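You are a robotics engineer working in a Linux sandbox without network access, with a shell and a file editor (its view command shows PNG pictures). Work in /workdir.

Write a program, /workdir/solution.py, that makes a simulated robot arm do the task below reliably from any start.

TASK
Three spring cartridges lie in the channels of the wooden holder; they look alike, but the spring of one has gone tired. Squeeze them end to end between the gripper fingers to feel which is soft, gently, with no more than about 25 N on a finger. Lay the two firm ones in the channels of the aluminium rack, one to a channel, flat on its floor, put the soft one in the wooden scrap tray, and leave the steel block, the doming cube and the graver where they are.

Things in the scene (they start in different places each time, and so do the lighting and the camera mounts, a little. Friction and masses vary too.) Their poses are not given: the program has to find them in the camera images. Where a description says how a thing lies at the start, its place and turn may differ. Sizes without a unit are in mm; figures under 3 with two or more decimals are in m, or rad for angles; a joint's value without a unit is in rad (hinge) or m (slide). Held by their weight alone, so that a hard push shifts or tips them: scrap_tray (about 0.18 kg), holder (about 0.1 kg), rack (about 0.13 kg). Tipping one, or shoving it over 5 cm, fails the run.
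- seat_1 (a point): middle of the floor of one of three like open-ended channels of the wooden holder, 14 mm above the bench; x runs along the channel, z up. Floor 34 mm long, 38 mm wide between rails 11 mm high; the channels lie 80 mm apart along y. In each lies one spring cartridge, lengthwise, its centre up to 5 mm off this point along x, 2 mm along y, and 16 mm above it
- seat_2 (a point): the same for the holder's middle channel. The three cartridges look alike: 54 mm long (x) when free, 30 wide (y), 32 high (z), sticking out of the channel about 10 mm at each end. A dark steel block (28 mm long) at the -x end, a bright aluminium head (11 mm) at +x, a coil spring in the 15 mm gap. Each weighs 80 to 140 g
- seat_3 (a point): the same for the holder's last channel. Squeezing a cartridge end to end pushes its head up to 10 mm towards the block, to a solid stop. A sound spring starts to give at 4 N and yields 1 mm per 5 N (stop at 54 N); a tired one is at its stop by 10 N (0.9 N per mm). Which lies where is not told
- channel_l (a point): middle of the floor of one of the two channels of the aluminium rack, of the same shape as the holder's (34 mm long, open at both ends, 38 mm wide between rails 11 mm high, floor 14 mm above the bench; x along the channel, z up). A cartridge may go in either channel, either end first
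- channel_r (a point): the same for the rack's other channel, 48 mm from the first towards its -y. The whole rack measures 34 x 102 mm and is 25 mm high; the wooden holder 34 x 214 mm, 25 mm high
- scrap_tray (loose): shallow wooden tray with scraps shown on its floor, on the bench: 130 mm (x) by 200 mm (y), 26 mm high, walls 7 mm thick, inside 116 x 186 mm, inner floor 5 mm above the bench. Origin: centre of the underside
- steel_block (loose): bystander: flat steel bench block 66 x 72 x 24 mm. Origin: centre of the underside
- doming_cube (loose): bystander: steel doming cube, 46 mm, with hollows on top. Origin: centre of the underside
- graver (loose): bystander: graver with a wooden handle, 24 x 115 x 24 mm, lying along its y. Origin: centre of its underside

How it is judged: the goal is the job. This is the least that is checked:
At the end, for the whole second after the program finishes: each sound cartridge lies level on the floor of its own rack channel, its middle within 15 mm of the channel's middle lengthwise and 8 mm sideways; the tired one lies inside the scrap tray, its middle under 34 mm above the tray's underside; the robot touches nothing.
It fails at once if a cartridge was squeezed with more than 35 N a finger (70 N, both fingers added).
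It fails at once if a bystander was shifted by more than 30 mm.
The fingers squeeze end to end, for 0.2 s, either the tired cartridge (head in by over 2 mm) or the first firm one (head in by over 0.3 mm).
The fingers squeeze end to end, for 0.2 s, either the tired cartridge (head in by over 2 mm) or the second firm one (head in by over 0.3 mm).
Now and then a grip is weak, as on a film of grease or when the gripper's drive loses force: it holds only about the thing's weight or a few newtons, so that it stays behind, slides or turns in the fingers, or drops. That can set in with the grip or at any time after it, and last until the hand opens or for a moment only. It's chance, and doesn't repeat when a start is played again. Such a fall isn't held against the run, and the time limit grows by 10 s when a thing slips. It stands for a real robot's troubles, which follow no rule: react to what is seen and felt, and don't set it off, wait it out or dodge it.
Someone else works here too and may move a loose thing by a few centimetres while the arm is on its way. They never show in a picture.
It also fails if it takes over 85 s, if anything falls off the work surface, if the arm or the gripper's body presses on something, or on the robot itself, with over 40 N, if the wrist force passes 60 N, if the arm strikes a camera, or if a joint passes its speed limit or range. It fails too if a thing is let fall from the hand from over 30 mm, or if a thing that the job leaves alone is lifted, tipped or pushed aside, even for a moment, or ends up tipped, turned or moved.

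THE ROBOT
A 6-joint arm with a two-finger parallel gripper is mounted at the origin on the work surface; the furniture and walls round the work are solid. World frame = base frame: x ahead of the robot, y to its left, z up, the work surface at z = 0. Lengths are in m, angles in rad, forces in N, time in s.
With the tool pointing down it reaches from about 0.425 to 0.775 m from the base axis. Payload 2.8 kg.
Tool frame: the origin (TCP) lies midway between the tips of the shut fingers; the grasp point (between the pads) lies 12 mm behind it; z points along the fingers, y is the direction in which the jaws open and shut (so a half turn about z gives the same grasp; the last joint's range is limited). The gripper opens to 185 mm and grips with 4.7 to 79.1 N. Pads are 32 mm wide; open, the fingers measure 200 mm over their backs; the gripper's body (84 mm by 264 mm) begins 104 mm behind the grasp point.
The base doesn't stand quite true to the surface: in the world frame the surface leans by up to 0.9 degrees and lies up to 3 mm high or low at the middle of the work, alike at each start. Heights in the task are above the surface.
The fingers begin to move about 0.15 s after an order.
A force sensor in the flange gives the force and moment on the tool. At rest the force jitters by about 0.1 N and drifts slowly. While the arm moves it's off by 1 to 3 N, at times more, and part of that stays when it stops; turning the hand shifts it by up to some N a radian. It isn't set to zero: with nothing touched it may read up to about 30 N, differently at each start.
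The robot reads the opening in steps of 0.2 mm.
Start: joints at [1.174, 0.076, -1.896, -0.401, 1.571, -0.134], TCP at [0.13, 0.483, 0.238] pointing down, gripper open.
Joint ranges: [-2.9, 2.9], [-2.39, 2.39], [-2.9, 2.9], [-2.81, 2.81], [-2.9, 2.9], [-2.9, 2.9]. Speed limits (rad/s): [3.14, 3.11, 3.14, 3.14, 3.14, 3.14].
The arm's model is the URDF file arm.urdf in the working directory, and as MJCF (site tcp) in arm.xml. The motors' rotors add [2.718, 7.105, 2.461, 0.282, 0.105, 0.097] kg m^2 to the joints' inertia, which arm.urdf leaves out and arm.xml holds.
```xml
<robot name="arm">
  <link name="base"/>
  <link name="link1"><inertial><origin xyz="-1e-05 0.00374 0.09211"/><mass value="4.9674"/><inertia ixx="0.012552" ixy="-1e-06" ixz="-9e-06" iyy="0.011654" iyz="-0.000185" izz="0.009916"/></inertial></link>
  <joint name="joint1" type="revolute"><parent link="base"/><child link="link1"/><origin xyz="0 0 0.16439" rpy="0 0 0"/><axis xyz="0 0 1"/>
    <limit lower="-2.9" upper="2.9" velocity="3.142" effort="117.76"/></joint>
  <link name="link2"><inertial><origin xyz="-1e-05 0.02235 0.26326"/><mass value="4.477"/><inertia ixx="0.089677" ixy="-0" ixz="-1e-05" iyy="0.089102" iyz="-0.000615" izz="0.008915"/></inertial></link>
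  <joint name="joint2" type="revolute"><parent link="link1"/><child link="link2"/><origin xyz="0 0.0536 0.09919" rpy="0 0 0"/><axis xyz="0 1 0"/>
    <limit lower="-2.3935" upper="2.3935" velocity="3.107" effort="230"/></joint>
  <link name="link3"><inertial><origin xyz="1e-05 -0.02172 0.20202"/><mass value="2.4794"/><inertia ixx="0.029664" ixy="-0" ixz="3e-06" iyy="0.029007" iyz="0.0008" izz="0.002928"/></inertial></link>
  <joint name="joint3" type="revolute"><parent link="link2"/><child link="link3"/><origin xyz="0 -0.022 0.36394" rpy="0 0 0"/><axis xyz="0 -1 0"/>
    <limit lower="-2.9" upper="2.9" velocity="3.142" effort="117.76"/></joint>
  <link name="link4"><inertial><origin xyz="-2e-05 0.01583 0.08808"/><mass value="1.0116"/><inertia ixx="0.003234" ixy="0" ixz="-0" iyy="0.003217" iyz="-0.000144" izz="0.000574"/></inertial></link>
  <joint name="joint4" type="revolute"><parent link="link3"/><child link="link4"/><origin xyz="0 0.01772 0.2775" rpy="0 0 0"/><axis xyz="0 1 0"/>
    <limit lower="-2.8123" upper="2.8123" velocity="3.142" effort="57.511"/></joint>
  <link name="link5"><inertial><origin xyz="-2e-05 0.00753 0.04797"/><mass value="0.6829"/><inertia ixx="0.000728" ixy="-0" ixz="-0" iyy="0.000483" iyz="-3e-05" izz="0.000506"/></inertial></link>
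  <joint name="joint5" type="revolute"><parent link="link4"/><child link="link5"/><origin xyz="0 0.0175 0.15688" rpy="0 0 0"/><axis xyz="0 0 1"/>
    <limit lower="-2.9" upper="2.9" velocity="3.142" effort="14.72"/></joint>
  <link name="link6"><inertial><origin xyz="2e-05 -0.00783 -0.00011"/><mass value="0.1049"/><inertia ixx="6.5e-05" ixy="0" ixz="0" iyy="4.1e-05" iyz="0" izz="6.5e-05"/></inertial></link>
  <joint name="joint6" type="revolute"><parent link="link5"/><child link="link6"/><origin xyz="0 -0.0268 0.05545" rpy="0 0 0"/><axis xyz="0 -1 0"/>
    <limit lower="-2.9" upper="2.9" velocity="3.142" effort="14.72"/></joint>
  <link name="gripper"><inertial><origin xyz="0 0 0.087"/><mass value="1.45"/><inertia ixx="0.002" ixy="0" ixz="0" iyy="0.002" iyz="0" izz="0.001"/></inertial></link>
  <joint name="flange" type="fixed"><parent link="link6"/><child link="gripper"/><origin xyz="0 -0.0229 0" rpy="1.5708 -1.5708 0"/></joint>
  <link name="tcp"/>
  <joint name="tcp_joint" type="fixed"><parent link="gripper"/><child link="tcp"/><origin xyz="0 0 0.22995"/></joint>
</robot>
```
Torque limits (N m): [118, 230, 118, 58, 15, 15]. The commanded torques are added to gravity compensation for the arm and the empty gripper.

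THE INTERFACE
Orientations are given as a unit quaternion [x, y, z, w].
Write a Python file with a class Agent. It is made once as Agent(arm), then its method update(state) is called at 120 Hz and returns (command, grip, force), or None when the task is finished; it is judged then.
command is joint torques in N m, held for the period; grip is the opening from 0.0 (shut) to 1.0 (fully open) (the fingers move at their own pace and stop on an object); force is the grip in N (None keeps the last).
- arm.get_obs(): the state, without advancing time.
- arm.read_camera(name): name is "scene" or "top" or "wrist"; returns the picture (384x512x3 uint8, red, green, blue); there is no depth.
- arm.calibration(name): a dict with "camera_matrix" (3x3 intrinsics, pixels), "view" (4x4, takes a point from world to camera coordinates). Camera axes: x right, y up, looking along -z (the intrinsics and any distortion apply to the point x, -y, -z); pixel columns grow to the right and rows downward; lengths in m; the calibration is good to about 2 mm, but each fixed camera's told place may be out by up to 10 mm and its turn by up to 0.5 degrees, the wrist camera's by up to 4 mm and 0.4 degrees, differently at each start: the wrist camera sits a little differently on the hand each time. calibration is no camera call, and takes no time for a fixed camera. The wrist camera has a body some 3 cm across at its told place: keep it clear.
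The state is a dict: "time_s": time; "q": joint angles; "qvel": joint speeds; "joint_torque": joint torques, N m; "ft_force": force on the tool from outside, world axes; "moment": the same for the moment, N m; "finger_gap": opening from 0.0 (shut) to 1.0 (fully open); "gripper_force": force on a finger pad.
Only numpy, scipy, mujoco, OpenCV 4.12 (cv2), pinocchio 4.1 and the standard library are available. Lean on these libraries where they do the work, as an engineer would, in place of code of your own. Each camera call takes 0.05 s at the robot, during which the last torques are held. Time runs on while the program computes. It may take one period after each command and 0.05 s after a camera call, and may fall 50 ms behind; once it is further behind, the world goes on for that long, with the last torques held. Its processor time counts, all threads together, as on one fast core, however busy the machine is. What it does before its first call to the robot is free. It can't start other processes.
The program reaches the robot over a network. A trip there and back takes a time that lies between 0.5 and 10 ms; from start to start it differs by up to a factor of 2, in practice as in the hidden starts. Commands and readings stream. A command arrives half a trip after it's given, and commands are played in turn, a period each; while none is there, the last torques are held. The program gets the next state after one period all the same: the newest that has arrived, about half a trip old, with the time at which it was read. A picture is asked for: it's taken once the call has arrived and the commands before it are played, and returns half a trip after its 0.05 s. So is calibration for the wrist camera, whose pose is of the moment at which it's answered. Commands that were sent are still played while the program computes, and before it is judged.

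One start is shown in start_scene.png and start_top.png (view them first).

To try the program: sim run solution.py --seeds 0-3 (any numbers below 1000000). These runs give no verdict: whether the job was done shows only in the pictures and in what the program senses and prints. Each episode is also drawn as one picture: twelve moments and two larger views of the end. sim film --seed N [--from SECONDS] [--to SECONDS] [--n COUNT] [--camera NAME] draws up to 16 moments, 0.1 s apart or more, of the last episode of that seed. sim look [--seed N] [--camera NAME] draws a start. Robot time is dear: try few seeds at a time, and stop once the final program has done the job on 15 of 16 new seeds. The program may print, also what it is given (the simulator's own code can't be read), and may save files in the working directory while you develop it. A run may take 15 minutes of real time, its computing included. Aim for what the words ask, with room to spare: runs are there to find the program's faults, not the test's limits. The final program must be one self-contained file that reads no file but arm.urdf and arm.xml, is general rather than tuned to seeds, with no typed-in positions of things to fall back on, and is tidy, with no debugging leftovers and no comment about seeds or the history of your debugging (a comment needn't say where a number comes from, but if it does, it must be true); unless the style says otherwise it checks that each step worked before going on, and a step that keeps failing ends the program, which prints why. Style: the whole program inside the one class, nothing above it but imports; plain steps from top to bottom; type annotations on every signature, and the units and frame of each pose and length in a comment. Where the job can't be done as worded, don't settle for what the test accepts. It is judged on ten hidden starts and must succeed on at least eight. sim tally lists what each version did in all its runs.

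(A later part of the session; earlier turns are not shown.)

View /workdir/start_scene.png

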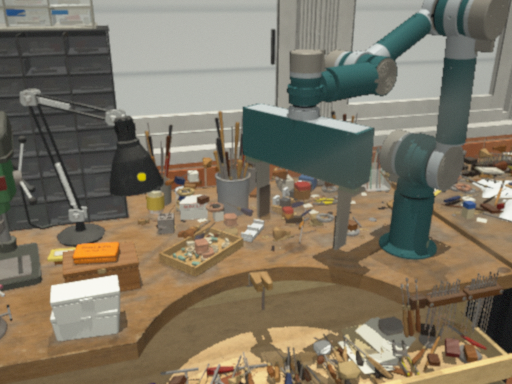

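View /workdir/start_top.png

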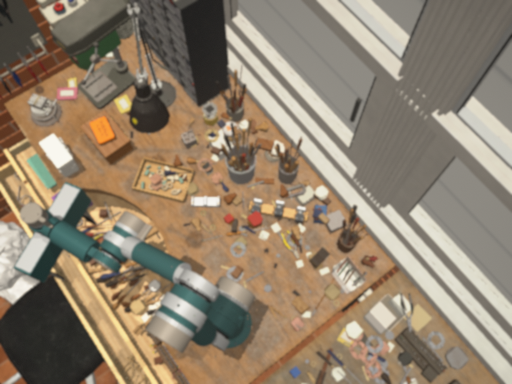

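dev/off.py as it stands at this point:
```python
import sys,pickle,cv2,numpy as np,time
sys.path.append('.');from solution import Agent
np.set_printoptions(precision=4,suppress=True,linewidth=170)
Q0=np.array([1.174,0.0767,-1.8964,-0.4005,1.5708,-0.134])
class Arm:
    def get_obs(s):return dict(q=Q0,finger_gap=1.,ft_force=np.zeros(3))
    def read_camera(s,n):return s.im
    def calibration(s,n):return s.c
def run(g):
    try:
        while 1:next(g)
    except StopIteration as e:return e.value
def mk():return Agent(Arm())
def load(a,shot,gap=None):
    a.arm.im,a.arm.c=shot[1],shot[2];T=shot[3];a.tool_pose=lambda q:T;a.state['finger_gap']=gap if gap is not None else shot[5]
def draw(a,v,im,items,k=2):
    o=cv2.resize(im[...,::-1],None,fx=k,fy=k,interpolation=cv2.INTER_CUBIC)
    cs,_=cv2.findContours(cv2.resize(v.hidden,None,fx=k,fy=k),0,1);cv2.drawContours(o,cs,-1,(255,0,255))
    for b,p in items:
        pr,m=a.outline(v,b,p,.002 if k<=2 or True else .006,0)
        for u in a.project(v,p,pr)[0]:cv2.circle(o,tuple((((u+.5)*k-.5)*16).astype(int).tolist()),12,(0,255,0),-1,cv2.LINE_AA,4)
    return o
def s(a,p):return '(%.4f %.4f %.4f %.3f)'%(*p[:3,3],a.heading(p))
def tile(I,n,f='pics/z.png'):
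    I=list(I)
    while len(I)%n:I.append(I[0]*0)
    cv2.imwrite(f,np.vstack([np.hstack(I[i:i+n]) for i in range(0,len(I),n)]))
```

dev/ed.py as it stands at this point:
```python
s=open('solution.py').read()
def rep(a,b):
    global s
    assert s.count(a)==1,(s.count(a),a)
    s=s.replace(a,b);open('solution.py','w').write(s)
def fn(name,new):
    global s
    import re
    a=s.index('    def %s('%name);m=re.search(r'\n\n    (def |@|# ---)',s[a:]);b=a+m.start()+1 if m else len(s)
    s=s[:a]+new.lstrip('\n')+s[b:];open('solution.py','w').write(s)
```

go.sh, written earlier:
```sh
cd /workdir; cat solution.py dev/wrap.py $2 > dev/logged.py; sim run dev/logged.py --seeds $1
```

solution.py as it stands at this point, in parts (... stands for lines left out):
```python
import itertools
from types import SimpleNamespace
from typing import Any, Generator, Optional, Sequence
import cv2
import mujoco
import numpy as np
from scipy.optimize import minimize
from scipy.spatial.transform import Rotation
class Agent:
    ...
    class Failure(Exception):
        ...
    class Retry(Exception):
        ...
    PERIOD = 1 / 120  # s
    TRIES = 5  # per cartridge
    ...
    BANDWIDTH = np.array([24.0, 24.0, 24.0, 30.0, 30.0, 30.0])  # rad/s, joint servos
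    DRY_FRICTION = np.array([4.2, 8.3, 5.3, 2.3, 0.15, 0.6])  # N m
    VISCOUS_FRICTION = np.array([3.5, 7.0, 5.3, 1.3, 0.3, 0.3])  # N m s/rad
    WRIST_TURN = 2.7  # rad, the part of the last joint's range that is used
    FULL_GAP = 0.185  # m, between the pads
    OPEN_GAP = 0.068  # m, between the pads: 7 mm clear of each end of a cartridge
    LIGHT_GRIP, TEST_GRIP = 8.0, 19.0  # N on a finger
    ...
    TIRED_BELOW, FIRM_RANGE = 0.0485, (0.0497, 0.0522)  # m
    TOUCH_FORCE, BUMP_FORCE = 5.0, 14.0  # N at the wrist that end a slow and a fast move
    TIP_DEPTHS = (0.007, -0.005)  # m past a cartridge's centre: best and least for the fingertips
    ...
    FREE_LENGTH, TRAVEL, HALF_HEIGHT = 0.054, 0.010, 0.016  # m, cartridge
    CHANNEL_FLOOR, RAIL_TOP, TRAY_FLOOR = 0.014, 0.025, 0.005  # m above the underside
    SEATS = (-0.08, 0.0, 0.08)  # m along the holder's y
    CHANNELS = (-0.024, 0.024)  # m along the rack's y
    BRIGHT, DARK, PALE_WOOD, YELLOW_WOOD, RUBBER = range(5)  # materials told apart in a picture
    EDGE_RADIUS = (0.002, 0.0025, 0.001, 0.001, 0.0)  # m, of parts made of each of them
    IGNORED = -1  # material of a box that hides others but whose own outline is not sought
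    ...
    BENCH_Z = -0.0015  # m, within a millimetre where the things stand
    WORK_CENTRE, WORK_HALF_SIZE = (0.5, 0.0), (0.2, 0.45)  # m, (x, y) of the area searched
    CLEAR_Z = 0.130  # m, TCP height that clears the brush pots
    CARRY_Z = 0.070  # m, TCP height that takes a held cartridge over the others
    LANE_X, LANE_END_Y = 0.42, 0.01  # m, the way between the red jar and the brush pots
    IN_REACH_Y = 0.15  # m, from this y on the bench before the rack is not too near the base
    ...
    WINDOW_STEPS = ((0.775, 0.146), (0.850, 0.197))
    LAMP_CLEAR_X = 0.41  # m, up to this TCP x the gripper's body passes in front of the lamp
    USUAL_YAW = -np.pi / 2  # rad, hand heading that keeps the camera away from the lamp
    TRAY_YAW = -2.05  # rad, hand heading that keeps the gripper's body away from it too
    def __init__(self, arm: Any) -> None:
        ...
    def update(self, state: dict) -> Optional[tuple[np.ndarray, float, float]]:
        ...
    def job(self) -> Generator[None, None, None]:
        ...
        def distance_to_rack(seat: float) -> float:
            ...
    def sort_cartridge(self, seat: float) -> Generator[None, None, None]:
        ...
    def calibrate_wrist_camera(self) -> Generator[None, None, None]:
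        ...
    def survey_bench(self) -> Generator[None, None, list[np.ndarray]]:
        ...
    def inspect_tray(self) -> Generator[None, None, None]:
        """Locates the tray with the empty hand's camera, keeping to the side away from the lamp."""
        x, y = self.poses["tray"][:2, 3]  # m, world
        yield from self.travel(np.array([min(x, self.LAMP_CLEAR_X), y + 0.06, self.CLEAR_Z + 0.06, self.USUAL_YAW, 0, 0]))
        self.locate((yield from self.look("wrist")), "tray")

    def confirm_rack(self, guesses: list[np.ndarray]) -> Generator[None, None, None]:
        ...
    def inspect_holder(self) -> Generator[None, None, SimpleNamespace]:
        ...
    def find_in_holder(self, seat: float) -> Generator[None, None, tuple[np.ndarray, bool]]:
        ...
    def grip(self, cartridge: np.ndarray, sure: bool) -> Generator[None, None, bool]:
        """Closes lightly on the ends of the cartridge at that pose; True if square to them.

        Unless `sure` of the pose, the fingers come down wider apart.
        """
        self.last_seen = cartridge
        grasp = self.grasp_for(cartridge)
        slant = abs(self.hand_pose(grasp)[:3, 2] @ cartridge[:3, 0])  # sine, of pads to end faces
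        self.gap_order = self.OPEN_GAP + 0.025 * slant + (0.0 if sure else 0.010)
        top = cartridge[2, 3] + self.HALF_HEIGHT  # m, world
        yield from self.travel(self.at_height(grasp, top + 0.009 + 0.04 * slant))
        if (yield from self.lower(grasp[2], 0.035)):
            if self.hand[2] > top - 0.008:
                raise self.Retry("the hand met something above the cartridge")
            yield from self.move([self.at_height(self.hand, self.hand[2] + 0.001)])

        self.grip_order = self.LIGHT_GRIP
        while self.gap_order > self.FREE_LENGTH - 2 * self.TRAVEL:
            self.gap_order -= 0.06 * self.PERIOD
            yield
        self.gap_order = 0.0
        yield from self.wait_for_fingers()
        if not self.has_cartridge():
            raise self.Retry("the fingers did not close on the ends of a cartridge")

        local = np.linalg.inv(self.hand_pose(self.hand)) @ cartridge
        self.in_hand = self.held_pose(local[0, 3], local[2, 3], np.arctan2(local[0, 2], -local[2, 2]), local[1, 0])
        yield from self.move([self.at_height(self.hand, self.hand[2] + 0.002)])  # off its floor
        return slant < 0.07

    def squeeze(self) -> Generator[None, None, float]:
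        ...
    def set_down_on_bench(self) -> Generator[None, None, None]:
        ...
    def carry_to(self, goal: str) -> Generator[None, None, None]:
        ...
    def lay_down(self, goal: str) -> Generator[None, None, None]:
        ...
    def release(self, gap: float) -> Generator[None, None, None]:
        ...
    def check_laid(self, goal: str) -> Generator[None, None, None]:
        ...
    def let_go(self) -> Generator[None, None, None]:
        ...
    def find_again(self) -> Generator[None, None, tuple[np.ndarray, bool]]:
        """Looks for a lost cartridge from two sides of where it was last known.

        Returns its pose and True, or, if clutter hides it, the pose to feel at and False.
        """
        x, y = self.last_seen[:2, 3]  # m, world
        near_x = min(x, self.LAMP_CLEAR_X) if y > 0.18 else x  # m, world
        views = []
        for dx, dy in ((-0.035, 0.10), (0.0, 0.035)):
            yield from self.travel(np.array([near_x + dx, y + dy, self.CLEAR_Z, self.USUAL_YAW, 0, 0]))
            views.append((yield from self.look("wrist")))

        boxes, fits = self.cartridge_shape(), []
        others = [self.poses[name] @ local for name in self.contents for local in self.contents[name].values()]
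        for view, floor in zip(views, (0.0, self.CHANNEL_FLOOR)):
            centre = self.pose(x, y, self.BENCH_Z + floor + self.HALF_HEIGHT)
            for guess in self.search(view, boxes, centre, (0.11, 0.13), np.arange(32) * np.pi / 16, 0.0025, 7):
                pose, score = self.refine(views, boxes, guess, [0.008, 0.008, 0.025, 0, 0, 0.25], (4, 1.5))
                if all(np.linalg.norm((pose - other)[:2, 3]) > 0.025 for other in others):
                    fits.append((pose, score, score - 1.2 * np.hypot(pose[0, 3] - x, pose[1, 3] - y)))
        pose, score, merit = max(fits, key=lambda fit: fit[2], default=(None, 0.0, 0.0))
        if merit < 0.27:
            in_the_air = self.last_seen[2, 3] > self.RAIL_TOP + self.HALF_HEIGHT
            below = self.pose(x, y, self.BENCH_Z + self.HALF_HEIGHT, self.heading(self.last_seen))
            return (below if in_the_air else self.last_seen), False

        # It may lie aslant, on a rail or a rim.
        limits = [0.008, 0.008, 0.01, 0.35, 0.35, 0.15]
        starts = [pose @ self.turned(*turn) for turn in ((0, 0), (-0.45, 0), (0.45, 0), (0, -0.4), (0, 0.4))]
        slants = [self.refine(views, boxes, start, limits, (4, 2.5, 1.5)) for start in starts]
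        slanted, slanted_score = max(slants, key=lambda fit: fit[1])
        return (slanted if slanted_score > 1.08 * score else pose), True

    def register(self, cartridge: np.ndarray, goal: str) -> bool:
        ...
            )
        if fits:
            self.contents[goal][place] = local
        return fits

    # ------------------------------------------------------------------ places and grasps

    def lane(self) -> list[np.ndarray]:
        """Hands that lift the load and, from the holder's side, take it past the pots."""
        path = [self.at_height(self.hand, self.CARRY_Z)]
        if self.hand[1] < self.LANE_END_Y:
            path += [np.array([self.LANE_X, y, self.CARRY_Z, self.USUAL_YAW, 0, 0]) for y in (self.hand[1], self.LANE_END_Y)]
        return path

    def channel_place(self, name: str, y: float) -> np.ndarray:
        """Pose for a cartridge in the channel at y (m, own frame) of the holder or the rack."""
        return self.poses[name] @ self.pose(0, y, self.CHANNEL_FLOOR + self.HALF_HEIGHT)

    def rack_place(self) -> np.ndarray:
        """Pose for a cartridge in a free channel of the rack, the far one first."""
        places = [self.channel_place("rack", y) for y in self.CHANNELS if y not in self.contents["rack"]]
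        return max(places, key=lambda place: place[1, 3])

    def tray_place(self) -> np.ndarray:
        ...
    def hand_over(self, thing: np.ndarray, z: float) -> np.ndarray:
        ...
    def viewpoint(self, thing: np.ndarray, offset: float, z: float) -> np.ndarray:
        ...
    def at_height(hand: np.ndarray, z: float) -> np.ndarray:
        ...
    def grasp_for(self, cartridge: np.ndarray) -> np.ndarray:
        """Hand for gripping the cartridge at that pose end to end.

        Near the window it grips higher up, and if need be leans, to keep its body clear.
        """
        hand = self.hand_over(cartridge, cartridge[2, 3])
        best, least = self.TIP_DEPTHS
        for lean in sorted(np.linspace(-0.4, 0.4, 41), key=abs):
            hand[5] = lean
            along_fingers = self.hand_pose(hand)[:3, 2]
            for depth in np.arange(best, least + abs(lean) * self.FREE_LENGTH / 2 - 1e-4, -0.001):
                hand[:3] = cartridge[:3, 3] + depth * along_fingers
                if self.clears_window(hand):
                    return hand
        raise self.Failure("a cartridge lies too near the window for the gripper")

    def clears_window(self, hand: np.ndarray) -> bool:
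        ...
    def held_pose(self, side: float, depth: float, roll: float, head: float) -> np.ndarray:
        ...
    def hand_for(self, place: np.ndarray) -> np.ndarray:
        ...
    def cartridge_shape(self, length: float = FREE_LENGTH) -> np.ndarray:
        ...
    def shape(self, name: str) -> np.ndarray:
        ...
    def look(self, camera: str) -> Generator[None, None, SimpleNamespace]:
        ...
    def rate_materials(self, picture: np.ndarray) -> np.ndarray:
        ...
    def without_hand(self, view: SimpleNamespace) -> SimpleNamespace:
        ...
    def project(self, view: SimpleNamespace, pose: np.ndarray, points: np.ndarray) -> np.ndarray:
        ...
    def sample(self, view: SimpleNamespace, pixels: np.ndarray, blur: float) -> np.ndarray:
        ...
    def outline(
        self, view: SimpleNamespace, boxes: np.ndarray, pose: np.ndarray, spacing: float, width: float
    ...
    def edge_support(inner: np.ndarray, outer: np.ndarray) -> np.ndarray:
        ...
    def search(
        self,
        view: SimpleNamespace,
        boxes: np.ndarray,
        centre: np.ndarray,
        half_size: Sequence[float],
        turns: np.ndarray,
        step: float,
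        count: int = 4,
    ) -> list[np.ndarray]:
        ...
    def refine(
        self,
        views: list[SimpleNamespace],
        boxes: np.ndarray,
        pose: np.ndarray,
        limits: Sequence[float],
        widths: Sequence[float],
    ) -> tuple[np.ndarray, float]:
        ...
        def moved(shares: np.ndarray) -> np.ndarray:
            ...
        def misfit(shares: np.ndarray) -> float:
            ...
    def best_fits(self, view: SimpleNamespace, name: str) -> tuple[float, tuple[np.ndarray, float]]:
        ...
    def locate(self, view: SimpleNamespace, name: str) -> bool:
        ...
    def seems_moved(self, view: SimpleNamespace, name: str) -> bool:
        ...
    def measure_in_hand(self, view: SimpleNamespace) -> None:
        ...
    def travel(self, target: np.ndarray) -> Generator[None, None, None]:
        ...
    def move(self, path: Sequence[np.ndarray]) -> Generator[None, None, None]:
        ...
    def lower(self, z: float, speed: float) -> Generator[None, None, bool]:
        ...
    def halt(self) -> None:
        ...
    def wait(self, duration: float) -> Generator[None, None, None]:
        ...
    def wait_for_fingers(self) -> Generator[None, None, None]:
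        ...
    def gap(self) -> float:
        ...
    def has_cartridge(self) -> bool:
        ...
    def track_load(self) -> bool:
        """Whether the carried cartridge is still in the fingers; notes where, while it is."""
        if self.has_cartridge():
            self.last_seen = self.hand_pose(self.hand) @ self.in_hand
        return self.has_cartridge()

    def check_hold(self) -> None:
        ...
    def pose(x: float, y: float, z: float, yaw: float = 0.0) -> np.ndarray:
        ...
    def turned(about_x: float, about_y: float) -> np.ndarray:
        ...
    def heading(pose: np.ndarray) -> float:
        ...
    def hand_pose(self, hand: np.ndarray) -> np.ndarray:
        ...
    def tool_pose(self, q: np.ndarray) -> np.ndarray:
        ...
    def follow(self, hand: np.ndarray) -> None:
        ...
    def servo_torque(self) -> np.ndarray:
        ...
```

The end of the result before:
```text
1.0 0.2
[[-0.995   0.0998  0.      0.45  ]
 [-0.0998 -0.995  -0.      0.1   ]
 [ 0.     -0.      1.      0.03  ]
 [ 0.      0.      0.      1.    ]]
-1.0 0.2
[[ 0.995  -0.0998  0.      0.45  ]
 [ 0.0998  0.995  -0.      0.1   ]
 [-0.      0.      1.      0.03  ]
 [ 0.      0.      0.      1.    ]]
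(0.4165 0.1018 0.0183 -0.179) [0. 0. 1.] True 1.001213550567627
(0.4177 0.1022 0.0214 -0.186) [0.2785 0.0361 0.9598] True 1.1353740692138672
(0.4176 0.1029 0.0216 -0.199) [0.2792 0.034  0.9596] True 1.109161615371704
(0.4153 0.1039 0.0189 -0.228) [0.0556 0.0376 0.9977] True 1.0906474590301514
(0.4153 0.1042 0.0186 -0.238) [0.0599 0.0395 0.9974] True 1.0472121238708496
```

```bash
cd /workdir; sed -i 's/if self.hand\[2\] > top - 0.008:/if self.hand[2] > top - 0.005:/' solution.py
cat > dev/drop.py <<'E'

import random
Logged=Agent
class Agent(Logged):
    """test only: loosens the grip once in mid-carry, to exercise the recovery"""
    def __init__(s,arm):
        super().__init__(arm);R=random.SystemRandom();s.which=R.randrange(3);s.delay=R.uniform(0,1)**1.5*4.3;s.t0=None;s.cnt=0;s.kind=R.choice(['drop','drop','slide']);s.wide=0;print('DROP',s.which,s.delay,s.kind)
    def carry_to(s,g):
        if s.cnt==s.which:s.t0=s.state['time_s']+s.delay;s.dur=.16 if s.kind=='drop' else (.09 if g=='tray' else .045)
        s.cnt+=1
        yield from super().carry_to(g)
    def update(s,st):
        r=super().update(st)
        if r is not None and s.t0 and s.t0<st['time_s']<s.t0+s.dur and r[1]==0:return r[0],.060/.185,r[2]
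        return r
E
(bash dev/go.sh 12-15 dev/drop.py;bash dev/go.sh 1 dev/drop.py) | grep -v '#[0-9]* \(holder\|rack\|tray\)'
```

```text
seed 12: ran (49.56 s, 3.57 s of it while the program computed)
  peaks (forces smoothed over 0.04 s; joint_speed as a share of its limit): {'wrist_N': 7.57, 'joint_speed': 0.44}
  printed:
    data/r_6640.pkl
    DROP 2 3.6287183230623192 drop
      9.9 cart (0.4351 -0.0539 0.0285 -0.012) local (-0.0043 0.0773 0.0300 -0.001) 0.69 z 0.0215 lean 0.00
    Squeezed to 51.0 mm by 18.9 N
     16.2 #6 inhand [ 0.  0. -7.] [ 0.3  0.  -7. ] roll -0.00 0.52 0.51
     19.0 lower True z 0.0218 of 0.0135
     20.2 register rack True (-0.0005 -0.0244 0.0300 3.127) 0.64
     23.1 cart (0.4376 -0.1312 0.0285 -0.003) local (-0.0009 0.0000 0.0300 0.008) 0.45 z 0.0215 lean 0.00
    Squeezed to 51.1 mm by 19.0 N
     29.5 #11 inhand [-0.  0. -7.] [ 0.3  0.  -7. ] roll -0.00 0.51 0.51
     32.4 lower True z 0.0218 of 0.0135
     33.5 register rack True (-0.0006 0.0238 0.0300 -3.136) 0.53
     36.6 cart (0.4387 -0.2111 0.0285 -0.031) local (0.0010 -0.0798 0.0300 -0.020) 0.54 z 0.0335 lean 0.00
    Squeezed to 43.5 mm by 19.0 N
     43.4 #16 inhand [0. 0. 5.] [0.6 0.  5. ] roll -0.00 0.54 0.56
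    Trying again: the cartridge slipped out of the fingers
     45.2 lost at (0.4728 0.3118 0.0650 -0.479)
     47.5 found (0.4559 0.3254 0.0179 -0.484) [0. 0. 1.] True [0.56, 0.56, 0.53, 0.53, 0.52, 0.51, 0.49, 0.44, 0.41, 0.41, 0.41, 0.41, 0.36, 0.36, 0.31, 0.3, 0.26, 0.25, 0.23]
     47.5 register tray True (0.0182 0.0281 0.0194 2.756) 0.51
    Done: two firm cartridges in the rack, the tired one in the tray.
     47.5 max grip 19.3 fix [-0.8696  1.4303  2.1349]
seed 13: ran (51.44 s, 2.72 s of it while the program computed)
  peaks (forces smoothed over 0.04 s; joint_speed as a share of its limit): {'wrist_N': 7.14, 'joint_speed': 0.57}; upsets: ['rack was moved 32 mm at 5.5 s']
  printed:
    data/r_1381.pkl
    DROP 1 4.069516959274782 drop
      9.5 cart (0.4561 -0.0382 0.0285 -0.070) local (-0.0021 0.0793 0.0300 -0.002) 0.62 z 0.0215 lean 0.00
    Squeezed to 43.6 mm by 18.9 N
     16.4 #6 inhand [-0.  0. -7.] [-0.2  0.  -7. ] roll -0.00 0.41 0.42
     19.1 lower True z 0.0131 of 0.0045
     20.6 register tray True (0.0002 0.0396 0.0210 2.782) 0.48
     23.8 cart (0.4530 -0.1184 0.0285 -0.088) local (0.0003 -0.0009 0.0300 -0.020) 0.27 z 0.0215 lean 0.00
    Squeezed to 51.0 mm by 18.9 N
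     30.1 #11 inhand [-0.  0. -7.] [ 0.  0. -7.] roll -0.00 0.48 0.48
     32.0 lower True z 0.0398 of 0.0135
    The cartridge did not meet the rack's floor where it should
    The cartridge has shifted in the fingers
     33.2 #13 inhand [ 0.  0. -7.] [ 0.6 -0.   6.7] roll 0.06 0.26 0.52
     35.5 lower True z 0.0404 of 0.0272
     36.7 register rack True (0.0003 -0.0256 0.0300 3.137) 0.51
     39.8 cart (0.4459 -0.1961 0.0285 -0.049) local (-0.0015 -0.0789 0.0300 0.020) 0.43 z 0.0335 lean 0.00
    Squeezed to 50.7 mm by 19.0 N
     45.9 #18 inhand [0. 0. 5.] [-0.3  0.   5. ] roll -0.00 0.51 0.52
     48.8 lower True z 0.0338 of 0.0255
     50.0 register rack True (0.0000 0.0240 0.0300 3.142) 0.35
    Done: two firm cartridges in the rack, the tired one in the tray.
     50.0 max grip 20.5 fix [ 0.4495 -1.457   1.1687]
seed 14: stopped at 85.00 s: out of time (85.0 s, 5.1 s of it while the program computed)
  peaks (forces smoothed over 0.04 s; joint_speed as a share of its limit): {'wrist_N': 18.54, 'joint_speed': 0.61}
  printed:
    data/r_5952.pkl
    DROP 2 0.6088655892120574 drop
      9.5 cart (0.4533 -0.0704 0.0285 -0.189) local (-0.0038 0.0771 0.0300 0.002) 0.64 z 0.0215 lean 0.00
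    Squeezed to 43.6 mm by 18.9 N
     16.3 #6 inhand [ 0.  0. -7.] [ 0.1 -0.  -7. ] roll 0.00 0.47 0.49
     18.8 lower True z 0.0130 of 0.0045
     20.2 register tray True (0.0006 -0.0391 0.0210 -0.528) 0.53
     23.4 cart (0.4391 -0.1456 0.0285 -0.187) local (-0.0035 0.0005 0.0300 0.004) 0.51 z 0.0215 lean 0.00
    Squeezed to 51.1 mm by 19.0 N
     29.7 #11 inhand [ 0.  0. -7.] [ 0.1 -0.  -7. ] roll -0.00 0.56 0.56
     32.5 lower True z 0.0218 of 0.0135
     33.7 register rack True (0.0004 0.0240 0.0300 0.002) 0.54
     36.9 cart (0.4278 -0.2249 0.0285 -0.204) local (0.0005 -0.0794 0.0300 -0.013) 0.51 z 0.0335 lean 0.00
    Squeezed to 50.7 mm by 19.0 N
    Trying again: the cartridge slipped out of the fingers
     42.4 lost at (0.4200 -0.1839 0.0650 -0.000)
     44.6 found (0.3766 -0.2274 -0.0039 1.978) [0. 0. 1.] True [0.36, 0.36, 0.35, 0.35, 0.34, 0.34, 0.33, 0.32, 0.31, 0.3, 0.29, 0.24, 0.23, 0.2, 0.19, 0.19, 0.16, 0.15, 0.14]
     44.6 register rack False (-0.0782 -0.3417 -0.0024 1.922) 0.34
     47.6 lower True z 0.0192 of -0.0108
    Trying again: the hand met something above the cartridge
     47.9 lost at (0.3766 -0.2274 -0.0039 1.978)
     50.9 found (0.3635 -0.2595 0.0154 -1.444) [ 0.   -0.12  0.99] True [0.52, 0.48, 0.47, 0.47, 0.45, 0.45, 0.43, 0.41, 0.41, 0.32, 0.31, 0.31, 0.3, 0.3, 0.23, 0.22, 0.22, 0.2, 0.17]
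     50.9 register rack False (-0.0931 -0.3729 0.0169 -1.500) 0.45
    Squeezed to 52.1 mm by 18.7 N
    Trying again: the hand bumped into something
     59.8 lower True z 0.0526 of 0.0035
     60.2 lost at (0.4044 -0.2592 0.0526 -0.406)
     62.4 found (0.4044 -0.2592 0.0145 -0.406) [0. 0. 1.] False [0.29, 0.29, 0.28, 0.28, 0.25, 0.24, 0.22, 0.21, 0.19, 0.19, 0.19, 0.18, 0.18, 0.12]
    Squeezed to 54.9 mm by 18.9 N
     71.7 lower True z 0.0107 of 0.0025
    Trying again: the cartridge was askew between the pads
     72.4 lost at (0.3555 0.1500 0.0131 -0.000)
     74.7 found (0.3574 0.1295 0.0143 0.145) [0. 0. 1.] True [0.78, 0.78, 0.77, 0.74, 0.73, 0.72, 0.7, 0.7, 0.7, 0.63, 0.44, 0.39, 0.39, 0.38, 0.38, 0.34, 0.32, 0.23, 0.23]
     74.7 register rack False (-0.0773 0.0158 0.0158 0.089) 0.74
    Squeezed to 51.1 mm by 18.9 N
     80.9 #24 inhand [-0.  0. -7.] [ 0.7  0.  -7. ] roll -0.00 0.57 0.58
     83.9 lower True z 0.0220 of 0.0135
seed 15: ran (48.59 s, 2.47 s of it while the program computed)
  peaks (forces smoothed over 0.04 s; joint_speed as a share of its limit): {'wrist_N': 7.03, 'joint_speed': 0.64}
  printed:
    data/r_6245.pkl
    DROP 2 4.27736634990992 slide
      9.3 cart (0.4413 -0.0382 0.0285 0.113) local (0.0002 0.0806 0.0300 0.016) 0.61 z 0.0215 lean 0.00
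    Squeezed to 43.8 mm by 18.9 N
     16.0 #6 inhand [ 0.  0. -7.] [ 0.8  0.  -7. ] roll -0.00 0.45 0.47
     18.7 lower True z 0.0131 of 0.0045
     20.2 register tray True (-0.0005 0.0383 0.0210 2.799) 0.52
     23.4 cart (0.4473 -0.1207 0.0285 0.114) local (-0.0020 -0.0021 0.0300 0.017) 0.29 z 0.0215 lean 0.00
    Squeezed to 51.0 mm by 18.9 N
     29.8 #11 inhand [ 0.  0. -7.] [ 0.9  0.  -7. ] roll -0.00 0.54 0.54
     32.6 lower True z 0.0222 of 0.0135
     34.0 register rack True (0.0006 0.0248 0.0300 0.005) 0.51
     37.2 cart (0.4538 -0.1979 0.0285 0.117) local (-0.0029 -0.0795 0.0300 0.020) 0.39 z 0.0335 lean 0.00
    Squeezed to 50.7 mm by 19.0 N
     43.3 #16 inhand [0. 0. 5.] [0.5 0.  5. ] roll 0.00 0.58 0.60
     45.9 lower True z 0.0388 of 0.0255
     47.2 register rack True (0.0004 -0.0232 0.0300 0.001) 0.47
    Done: two firm cartridges in the rack, the tired one in the tray.
     47.2 max grip 20.0 fix [0.0806 4.6259 2.0797]
seed 12 drawn, picture: /workdir/pics/film_27_12.png
seed 13 drawn, picture: /workdir/pics/film_27_13.png
seed 14 drawn, picture: /workdir/pics/film_27_14.png
seed 15 drawn, picture: /workdir/pics/film_27_15.png
4 run
seed 1: ran (49.52 s, 2.67 s of it while the program computed)
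  peaks (forces smoothed over 0.04 s; joint_speed as a share of its limit): {'wrist_N': 6.7, 'joint_speed': 0.44}
  printed:
    data/r_5624.pkl
    DROP 1 2.8030839645059458 drop
      9.6 cart (0.4710 -0.0550 0.0285 0.005) local (-0.0022 0.0804 0.0300 0.019) 0.67 z 0.0215 lean 0.00
    Squeezed to 51.0 mm by 18.9 N
     16.0 #6 inhand [-0.  0. -7.] [ 0.5 -0.  -7. ] roll -0.00 0.58 0.59
     18.8 lower True z 0.0220 of 0.0135
     20.3 register rack True (0.0009 0.0245 0.0300 0.009) 0.55
     23.3 cart (0.4682 -0.1366 0.0285 0.002) local (-0.0039 -0.0012 0.0300 0.016) 0.31 z 0.0335 lean 0.00
    Squeezed to 50.8 mm by 19.0 N
     29.5 #11 inhand [0. 0. 5.] [-0.1  0.   5. ] roll 0.00 0.60 0.63
     32.3 lower True z 0.0340 of 0.0255
     33.7 register rack True (0.0006 -0.0232 0.0300 0.008) 0.52
     36.9 cart (0.4727 -0.2184 0.0285 -0.034) local (0.0017 -0.0830 0.0300 -0.020) 0.28 z 0.0295 lean 0.14
    Squeezed to 45.0 mm by 18.6 N
     44.1 #16 inhand [0. 0. 1.] [-2.1  0.   1. ] roll 0.00 0.36 0.38
     46.6 lower True z 0.0244 of 0.0125
     48.1 register tray True (0.0000 -0.0400 0.0210 -0.616) 0.12
    Done: two firm cartridges in the rack, the tired one in the tray.
     48.1 max grip 19.4 fix [2.1633 3.6276 0.1908]
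seed 1 drawn, picture: /workdir/pics/film_28_1.png
1 run
```

```bash
cd /workdir; python - <<'E'
import sys;sys.path.insert(0,'dev')
from off import *
import os;print(os.path.getsize('data/r_5952.pkl'))
E
sim film --seed 14 --from 41 --to 66 --n 16 --camera wrist
```

```text
20
picture: /workdir/pics/part_4_14.png
```

View /workdir/pics/part_4_14.png

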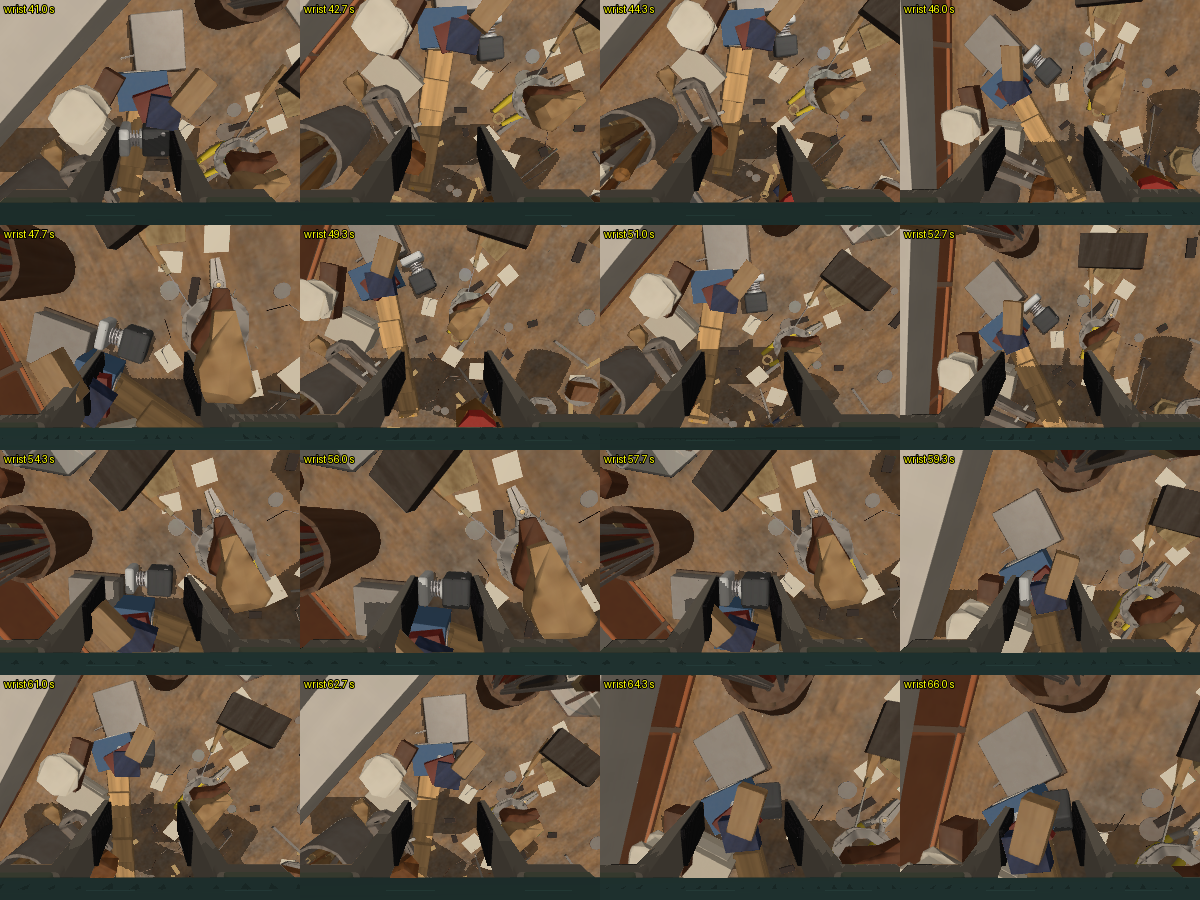

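```bash
cd /workdir; cat > dev/e7.py <<'E'
from ed import *
rep('''        near_x = min(x, self.LAMP_CLEAR_X) if y > 0.18 else x  # m, world
        views = []
        for dx, dy in ((-0.035, 0.10), (0.0, 0.035)):
            yield from self.travel(np.array([near_x + dx, y + dy, self.CLEAR_Z, self.USUAL_YAW, 0, 0]))
''','''        far_x = min(x + 0.035, self.LAMP_CLEAR_X if y > 0.18 else self.LANE_X + 0.04)  # m, world
        views = []
        for dx, dy in ((-0.06, 0.08), (0.0, 0.04)):
            yield from self.travel(np.array([far_x + dx, y + dy, self.OVERVIEW_Z, self.USUAL_YAW, 0, 0]))
''')
rep("self.CLEAR_Z + 0.06","self.OVERVIEW_Z")
rep("    CARRY_Z =","    OVERVIEW_Z = 0.190  # m, TCP height from which the camera takes in the whole tray\n    CARRY_Z =")
rep('''                if all(np.linalg.norm((pose - other)[:2, 3]) > 0.025 for other in others):
''','''                above_bench = pose[2, 3] > self.BENCH_Z + self.HALF_HEIGHT - 0.007
                if above_bench and all(np.linalg.norm((pose - other)[:2, 3]) > 0.025 for other in others):
''')
rep('''        if self.has_cartridge():
            self.last_seen''','''        if self.has_cartridge() and self.state["gripper_force"] > 0.5:
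            self.last_seen''')
fn('lane','''
    def lane(self) -> list[np.ndarray]:
        """Hands that lift the load and, from the holder's side, take it past window and pots."""
        x, y = self.hand[:2]  # m, world
        path = [self.at_height(self.hand, self.CARRY_Z)]
        if y < self.LANE_END_Y:
            free_to_turn_x = y + self.WINDOW_STEPS[1][0] - 0.205  # m, world: no corner can reach the frame
            for point in ((min(x, self.LANE_X, free_to_turn_x), y), (self.LANE_X, self.LANE_END_Y)):
                path.append(np.array([*point, self.CARRY_Z, self.USUAL_YAW, 0, 0]))
        return path
''')
rep('''        self.last_seen = cartridge
        grasp = self.grasp_for(cartridge)
''','''        self.last_seen = cartridge
        grasp = self.grasp_for(cartridge)
''')
rep('''        hand = self.hand_over(cartridge, cartridge[2, 3])
        best, least''','''        centre = np.r_[cartridge[:2, 3], max(cartridge[2, 3], self.BENCH_Z + self.HALF_HEIGHT)]  # m, world
        hand = self.hand_over(cartridge, centre[2])
        best, least''')
rep("hand[:3] = cartridge[:3, 3] + depth","hand[:3] = centre + depth")
E
python dev/e7.py; sed -i "s/s.delay=R.uniform(0,1)\*\*1.5\*4.3/s.delay=R.uniform(0,1.9)/; s/\['drop','drop','slide'\]/['drop']/" dev/drop.py
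bash dev/go.sh 14-19 dev/drop.py | grep -v '#[0-9]* \(holder\|rack\|tray\)\| cart '
```

```text
seed 14: ran (52.72 s, 5.0 s of it while the program computed)
  peaks (forces smoothed over 0.04 s; joint_speed as a share of its limit): {'wrist_N': 19.64, 'joint_speed': 0.51}
  printed:
    data/r_8846.pkl
    DROP 1 0.15134944882395873 drop
    Squeezed to 43.6 mm by 18.9 N
     16.2 #6 inhand [-0.  0. -7.] [ 0.  0. -7.] roll -0.00 0.48 0.49
     18.7 lower True z 0.0130 of 0.0045
     20.1 register tray True (0.0006 -0.0391 0.0210 -0.523) 0.53
    Squeezed to 51.1 mm by 19.0 N
    Trying again: the cartridge slipped out of the fingers
     28.9 lost at (0.4391 -0.1457 0.0601 -0.187)
     31.2 found (0.4391 -0.1457 0.0145 -0.187) [0. 0. 1.] False [0.56, 0.56, 0.37, 0.34, 0.33, 0.31, 0.3, 0.29, 0.28, 0.25, 0.24, 0.21, 0.18, 0.18]
    Trying again: the hand bumped into something
     33.0 lost at (0.4391 -0.1457 0.0145 -0.187)
     35.4 found (0.4033 -0.2184 0.0263 2.855) [0. 0. 1.] True [0.57, 0.56, 0.38, 0.37, 0.36, 0.36, 0.34, 0.34, 0.33, 0.33, 0.33, 0.29, 0.29, 0.28, 0.26, 0.24, 0.2, 0.2, 0.18]
     35.4 register rack False (-0.0516 -0.3341 0.0278 2.797) 0.38
     38.0 lower True z 0.0418 of 0.0293
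    Trying again: the hand met something above the cartridge
     38.2 lost at (0.4033 -0.2184 0.0263 2.855)
     40.6 found (0.4026 -0.2198 0.0290 2.982) [0. 0. 1.] True [0.72, 0.72, 0.47, 0.46, 0.45, 0.45, 0.42, 0.39, 0.36, 0.35, 0.34, 0.33, 0.32, 0.29, 0.24, 0.23, 0.23, 0.22, 0.19]
     40.6 register rack False (-0.0524 -0.3354 0.0305 2.924) 0.46
     43.1 lower True z 0.0436 of 0.0340
    Trying again: the hand met something above the cartridge
     43.3 lost at (0.4026 -0.2198 0.0290 2.982)
     45.7 found (0.4025 -0.2199 0.0289 2.981) [0. 0. 1.] True [0.72, 0.72, 0.49, 0.46, 0.46, 0.46, 0.46, 0.45, 0.44, 0.42, 0.35, 0.35, 0.33, 0.32, 0.25, 0.25, 0.23, 0.21, 0.19]
     45.7 register rack False (-0.0525 -0.3355 0.0304 2.923) 0.46
     48.1 lower True z 0.0436 of 0.0339
    Trying again: the hand met something above the cartridge
     48.4 lost at (0.4025 -0.2199 0.0289 2.981)
     50.8 found (0.4024 -0.2201 0.0293 2.981) [0. 0. 1.] True [0.72, 0.72, 0.46, 0.46, 0.46, 0.46, 0.46, 0.46, 0.45, 0.42, 0.35, 0.35, 0.33, 0.32, 0.25, 0.25, 0.24, 0.21, 0.18]
     50.8 register rack False (-0.0526 -0.3357 0.0308 2.923) 0.46
    Stopped: a cartridge was not in its place after 5 tries
     50.8 max grip 19.1 fix [2.1095 0.2327 0.1889]
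seed 15: ran (58.92 s, 3.7 s of it while the program computed)
  peaks (forces smoothed over 0.04 s; joint_speed as a share of its limit): {'wrist_N': 8.68, 'joint_speed': 0.64}
  printed:
    data/r_2306.pkl
    DROP 1 0.5735193077738134 drop
    Squeezed to 43.8 mm by 18.9 N
     16.2 #6 inhand [ 0.  0. -7.] [ 0.8  0.  -7. ] roll 0.00 0.45 0.47
     19.0 lower True z 0.0131 of 0.0045
     20.4 register tray True (-0.0005 0.0384 0.0210 2.810) 0.52
    Squeezed to 51.0 mm by 18.9 N
    Trying again: the cartridge slipped out of the fingers
     29.6 lost at (0.4267 -0.1207 0.0770 0.028)
     31.8 found (0.3963 -0.1308 0.0173 0.157) [0. 0. 1.] True [0.7, 0.69, 0.69, 0.67, 0.66, 0.63, 0.63, 0.38, 0.38, 0.34, 0.33, 0.32, 0.31, 0.31, 0.25, 0.23, 0.21, 0.21, 0.12]
     31.8 register rack False (-0.0621 -0.2635 0.0188 0.202) 0.63
     35.1 lower True z 0.0118 of 0.0103
    Squeezed to 50.8 mm by 19.0 N
     40.0 #13 inhand [-0.   0.  -4.5] [ 2.6  0.  -4.5] roll 0.00 0.54 0.57
     42.5 lower True z 0.0281 of 0.0160
     43.9 register rack True (0.0005 0.0261 0.0300 -0.000) 0.51
    Squeezed to 50.7 mm by 19.0 N
     53.2 #18 inhand [0. 0. 5.] [0.6 0.  5. ] roll 0.00 0.58 0.60
     56.1 lower True z 0.0341 of 0.0255
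     57.5 register rack True (0.0005 -0.0231 0.0300 0.005) 0.46
    Done: two firm cartridges in the rack, the tired one in the tray.
     57.5 max grip 19.5 fix [0.0806 4.6259 2.0797]
seed 16: ran (67.5 s, 4.78 s of it while the program computed)
  peaks (forces smoothed over 0.04 s; joint_speed as a share of its limit): {'wrist_N': 8.64, 'joint_speed': 0.61}; upsets: ['rack was moved 20 mm at 5.6 s']
  printed:
    data/r_7548.pkl
    DROP 1 0.06530153993992481 drop
    Squeezed to 51.0 mm by 18.9 N
     15.9 #6 inhand [ 0.  0. -7.] [ 0.4  0.  -7. ] roll 0.00 0.51 0.53
     18.8 lower True z 0.0225 of 0.0135
     20.2 register rack True (0.0003 0.0246 0.0300 0.007) 0.50
    Squeezed to 43.6 mm by 18.9 N
    Trying again: the cartridge slipped out of the fingers
     28.6 lost at (0.4226 -0.1651 0.0532 0.029)
     30.9 found (0.3804 -0.1753 0.0435 2.981) [0. 0. 1.] True [0.54, 0.54, 0.5, 0.39, 0.38, 0.38, 0.38, 0.36, 0.36, 0.35, 0.32, 0.32, 0.31, 0.3, 0.3, 0.28, 0.28, 0.25, 0.24]
     30.9 register tray False (-0.0615 -0.5074 0.0450 3.026) 0.36
    Trying again: the fingers did not close on the ends of a cartridge
     35.9 lost at (0.3804 -0.1753 0.0435 2.981)
     38.3 found (0.3803 -0.1611 0.0408 -1.574) [ 0.68 -0.11  0.73] True [0.61, 0.6, 0.42, 0.34, 0.34, 0.33, 0.31, 0.3, 0.3, 0.3, 0.29, 0.29, 0.28, 0.28, 0.27, 0.26, 0.24, 0.19, 0.19]
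     38.3 register tray False (-0.0623 -0.4933 0.0423 -1.528) 0.30
    Trying again: the fingers did not close on the ends of a cartridge
     45.5 lost at (0.3803 -0.1611 0.0408 -1.574)
     49.1 found (0.3803 -0.1611 0.0408 -1.574) [ 0.68 -0.11  0.73] False [0.56, 0.35, 0.33, 0.32, 0.31, 0.29, 0.28, 0.28, 0.28, 0.27, 0.23, 0.21, 0.19, 0.19]
    Trying again: the fingers did not close on the ends of a cartridge
     56.1 lost at (0.3803 -0.1611 0.0408 -1.574)
     59.7 found (0.3793 -0.2239 0.0086 2.154) [0. 0. 1.] True [0.56, 0.36, 0.35, 0.34, 0.34, 0.32, 0.32, 0.32, 0.32, 0.31, 0.29, 0.28, 0.28, 0.28, 0.27, 0.23, 0.22, 0.19, 0.19]
     59.7 register tray False (-0.0604 -0.5560 0.0101 2.200) 0.36
     62.4 lower True z 0.0369 of 0.0086
    Trying again: the hand met something above the cartridge
     62.6 lost at (0.3793 -0.2239 0.0086 2.154)
     65.6 found (0.3836 -0.2231 0.0142 2.371) [-0.19 -0.12  0.97] True [0.45, 0.45, 0.38, 0.37, 0.34, 0.34, 0.32, 0.31, 0.31, 0.31, 0.3, 0.28, 0.25, 0.25, 0.25, 0.23, 0.21, 0.2, 0.2]
     65.6 register tray False (-0.0561 -0.5550 0.0157 2.417) 0.38
    Stopped: a cartridge was not in its place after 5 tries
     65.6 max grip 19.3 fix [2.5722 1.3707 1.7446]
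seed 17: ran (69.89 s, 4.23 s of it while the program computed)
  peaks (forces smoothed over 0.04 s; joint_speed as a share of its limit): {'wrist_N': 9.91, 'joint_speed': 0.67}
  printed:
    data/r_2052.pkl
    DROP 2 0.5862574294461621 drop
    Squeezed to 51.0 mm by 18.9 N
     16.0 #6 inhand [ 0.  0. -7.] [ 0.2  0.  -7. ] roll -0.00 0.53 0.56
     18.8 lower True z 0.0220 of 0.0135
     20.1 register rack True (0.0003 0.0241 0.0300 -0.024) 0.68
    Squeezed to 43.8 mm by 18.9 N
     30.1 #11 inhand [ 0.  0. -7.] [ 0.2 -0.  -7. ] roll 0.00 0.47 0.49
     32.8 lower True z 0.0136 of 0.0045
     34.3 register tray True (-0.0002 0.0391 0.0210 2.789) 0.49
    Squeezed to 50.7 mm by 19.0 N
    Trying again: the cartridge slipped out of the fingers
     43.4 lost at (0.4207 -0.2226 0.0650 0.004)
     45.6 found (0.4047 -0.2136 0.0202 -0.552) [0.29 0.02 0.96] True [0.74, 0.73, 0.7, 0.68, 0.63, 0.63, 0.62, 0.5, 0.47, 0.46, 0.46, 0.4, 0.4, 0.37, 0.36, 0.23, 0.19, 0.17, 0.16]
     45.6 register rack False (-0.0523 -0.3316 0.0217 -0.584) 0.63
    Squeezed to 53.5 mm by 18.4 N
     54.9 lower True z 0.0197 of 0.0025
    Trying again: the cartridge was askew between the pads
     55.6 lost at (0.3665 0.1500 0.0182 0.000)
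     58.0 found (0.3685 0.1504 0.0150 0.000) [0. 0. 1.] True [0.79, 0.79, 0.77, 0.76, 0.76, 0.76, 0.76, 0.74, 0.73, 0.72, 0.72, 0.5, 0.46, 0.42, 0.42, 0.41, 0.37, 0.36, 0.23]
     58.0 register rack False (-0.0770 0.0334 0.0165 -0.032) 0.74
    Squeezed to 51.0 mm by 19.0 N
     64.2 #20 inhand [ 0.  0. -7.] [ 1.3  0.  -7. ] roll 0.00 0.54 0.57
     67.2 lower True z 0.0229 of 0.0135
     68.5 register rack True (0.0003 -0.0233 0.0300 -0.020) 0.49
    Done: two firm cartridges in the rack, the tired one in the tray.
     68.5 max grip 19.5 fix [-1.9459  1.3185  2.1936]
seed 18: ran (58.58 s, 3.02 s of it while the program computed)
  peaks (forces smoothed over 0.04 s; joint_speed as a share of its limit): {'wrist_N': 6.51, 'joint_speed': 0.64}; upsets: ['rack was moved 35 mm at 5.7 s']
  printed:
    data/r_8046.pkl
    DROP 0 0.9257256258965466 drop
    Squeezed to 43.6 mm by 18.9 N
    Trying again: the cartridge slipped out of the fingers
     15.9 lost at (0.4200 0.0025 0.0770 0.000)
     18.1 found (0.4032 0.0140 0.0163 0.221) [0. 0. 1.] True [0.75, 0.75, 0.73, 0.73, 0.73, 0.73, 0.72, 0.71, 0.67, 0.49, 0.49, 0.43, 0.37, 0.37, 0.27, 0.26, 0.25, 0.22, 0.19]
     18.1 register tray False (0.0328 0.3565 0.0178 -2.793) 0.71
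    Squeezed to 43.6 mm by 18.9 N
     25.4 #8 inhand [ 0.  0. -7.] [ 0.8  0.  -7. ] roll 0.00 0.42 0.45
     28.0 lower True z 0.0157 of 0.0045
     29.5 register tray True (-0.0000 0.0400 0.0210 2.790) 0.27
    Squeezed to 51.0 mm by 18.9 N
     39.1 #13 inhand [ 0.  0. -7.] [ 0.4  0.  -7. ] roll 0.00 0.53 0.55
     41.9 lower True z 0.0227 of 0.0135
     43.4 register rack True (0.0007 0.0250 0.0300 -0.026) 0.47
    Squeezed to 50.7 mm by 19.0 N
     52.9 #18 inhand [-0.  0.  5.] [ 0.4 -0.   5. ] roll 0.00 0.57 0.61
     55.8 lower True z 0.0348 of 0.0255
     57.2 register rack True (0.0001 -0.0235 0.0300 -0.018) 0.46
    Done: two firm cartridges in the rack, the tired one in the tray.
     57.2 max grip 19.5 fix [2.7834 0.3214 2.2933]
seed 19: ran (59.38 s, 3.68 s of it while the program computed)
  peaks (forces smoothed over 0.04 s; joint_speed as a share of its limit): {'wrist_N': 7.19, 'joint_speed': 0.58}
  printed:
    data/r_1562.pkl
    DROP 0 1.1048798110315847 drop
    Squeezed to 43.8 mm by 18.9 N
    Trying again: the cartridge slipped out of the fingers
     16.3 lost at (0.4201 0.0085 0.0770 0.000)
     18.5 found (0.4062 0.0255 0.0164 0.379) [0. 0. 1.] True [0.77, 0.76, 0.76, 0.75, 0.75, 0.73, 0.7, 0.52, 0.51, 0.36, 0.34, 0.31, 0.29, 0.28, 0.24, 0.23, 0.23, 0.21, 0.2]
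     18.5 register tray False (0.0305 0.3586 0.0179 -2.633) 0.75
    Squeezed to 43.6 mm by 19.0 N
     25.9 #8 inhand [ 0.  0. -7.] [-0.1 -0.  -7. ] roll -0.00 0.49 0.54
     28.8 lower True z 0.0157 of 0.0045
     30.3 register tray True (0.0000 0.0400 0.0210 2.796) 0.21
    Squeezed to 51.0 mm by 18.9 N
     40.0 #13 inhand [-0.  0. -7.] [-0.5  0.  -7. ] roll -0.00 0.51 0.52
     42.8 lower True z 0.0221 of 0.0135
     44.3 register rack True (0.0003 0.0238 0.0300 -0.001) 0.48
    Squeezed to 50.8 mm by 18.9 N
     53.7 #18 inhand [0. 0. 5.] [-0.6  0.   5. ] roll -0.00 0.57 0.58
     56.5 lower True z 0.0343 of 0.0255
     58.0 register rack True (0.0000 -0.0240 0.0300 0.000) 0.38
    Done: two firm cartridges in the rack, the tired one in the tray.
     58.0 max grip 19.4 fix [ 1.1678  3.0057 -0.5067]
seed 14 drawn, picture: /workdir/pics/film_34_14.png
seed 15 drawn, picture: /workdir/pics/film_34_15.png
seed 16 drawn, picture: /workdir/pics/film_34_16.png
seed 17 drawn, picture: /workdir/pics/film_34_17.png
seed 18 drawn, picture: /workdir/pics/film_34_18.png
seed 19 drawn, picture: /workdir/pics/film_34_19.png
6 run
```

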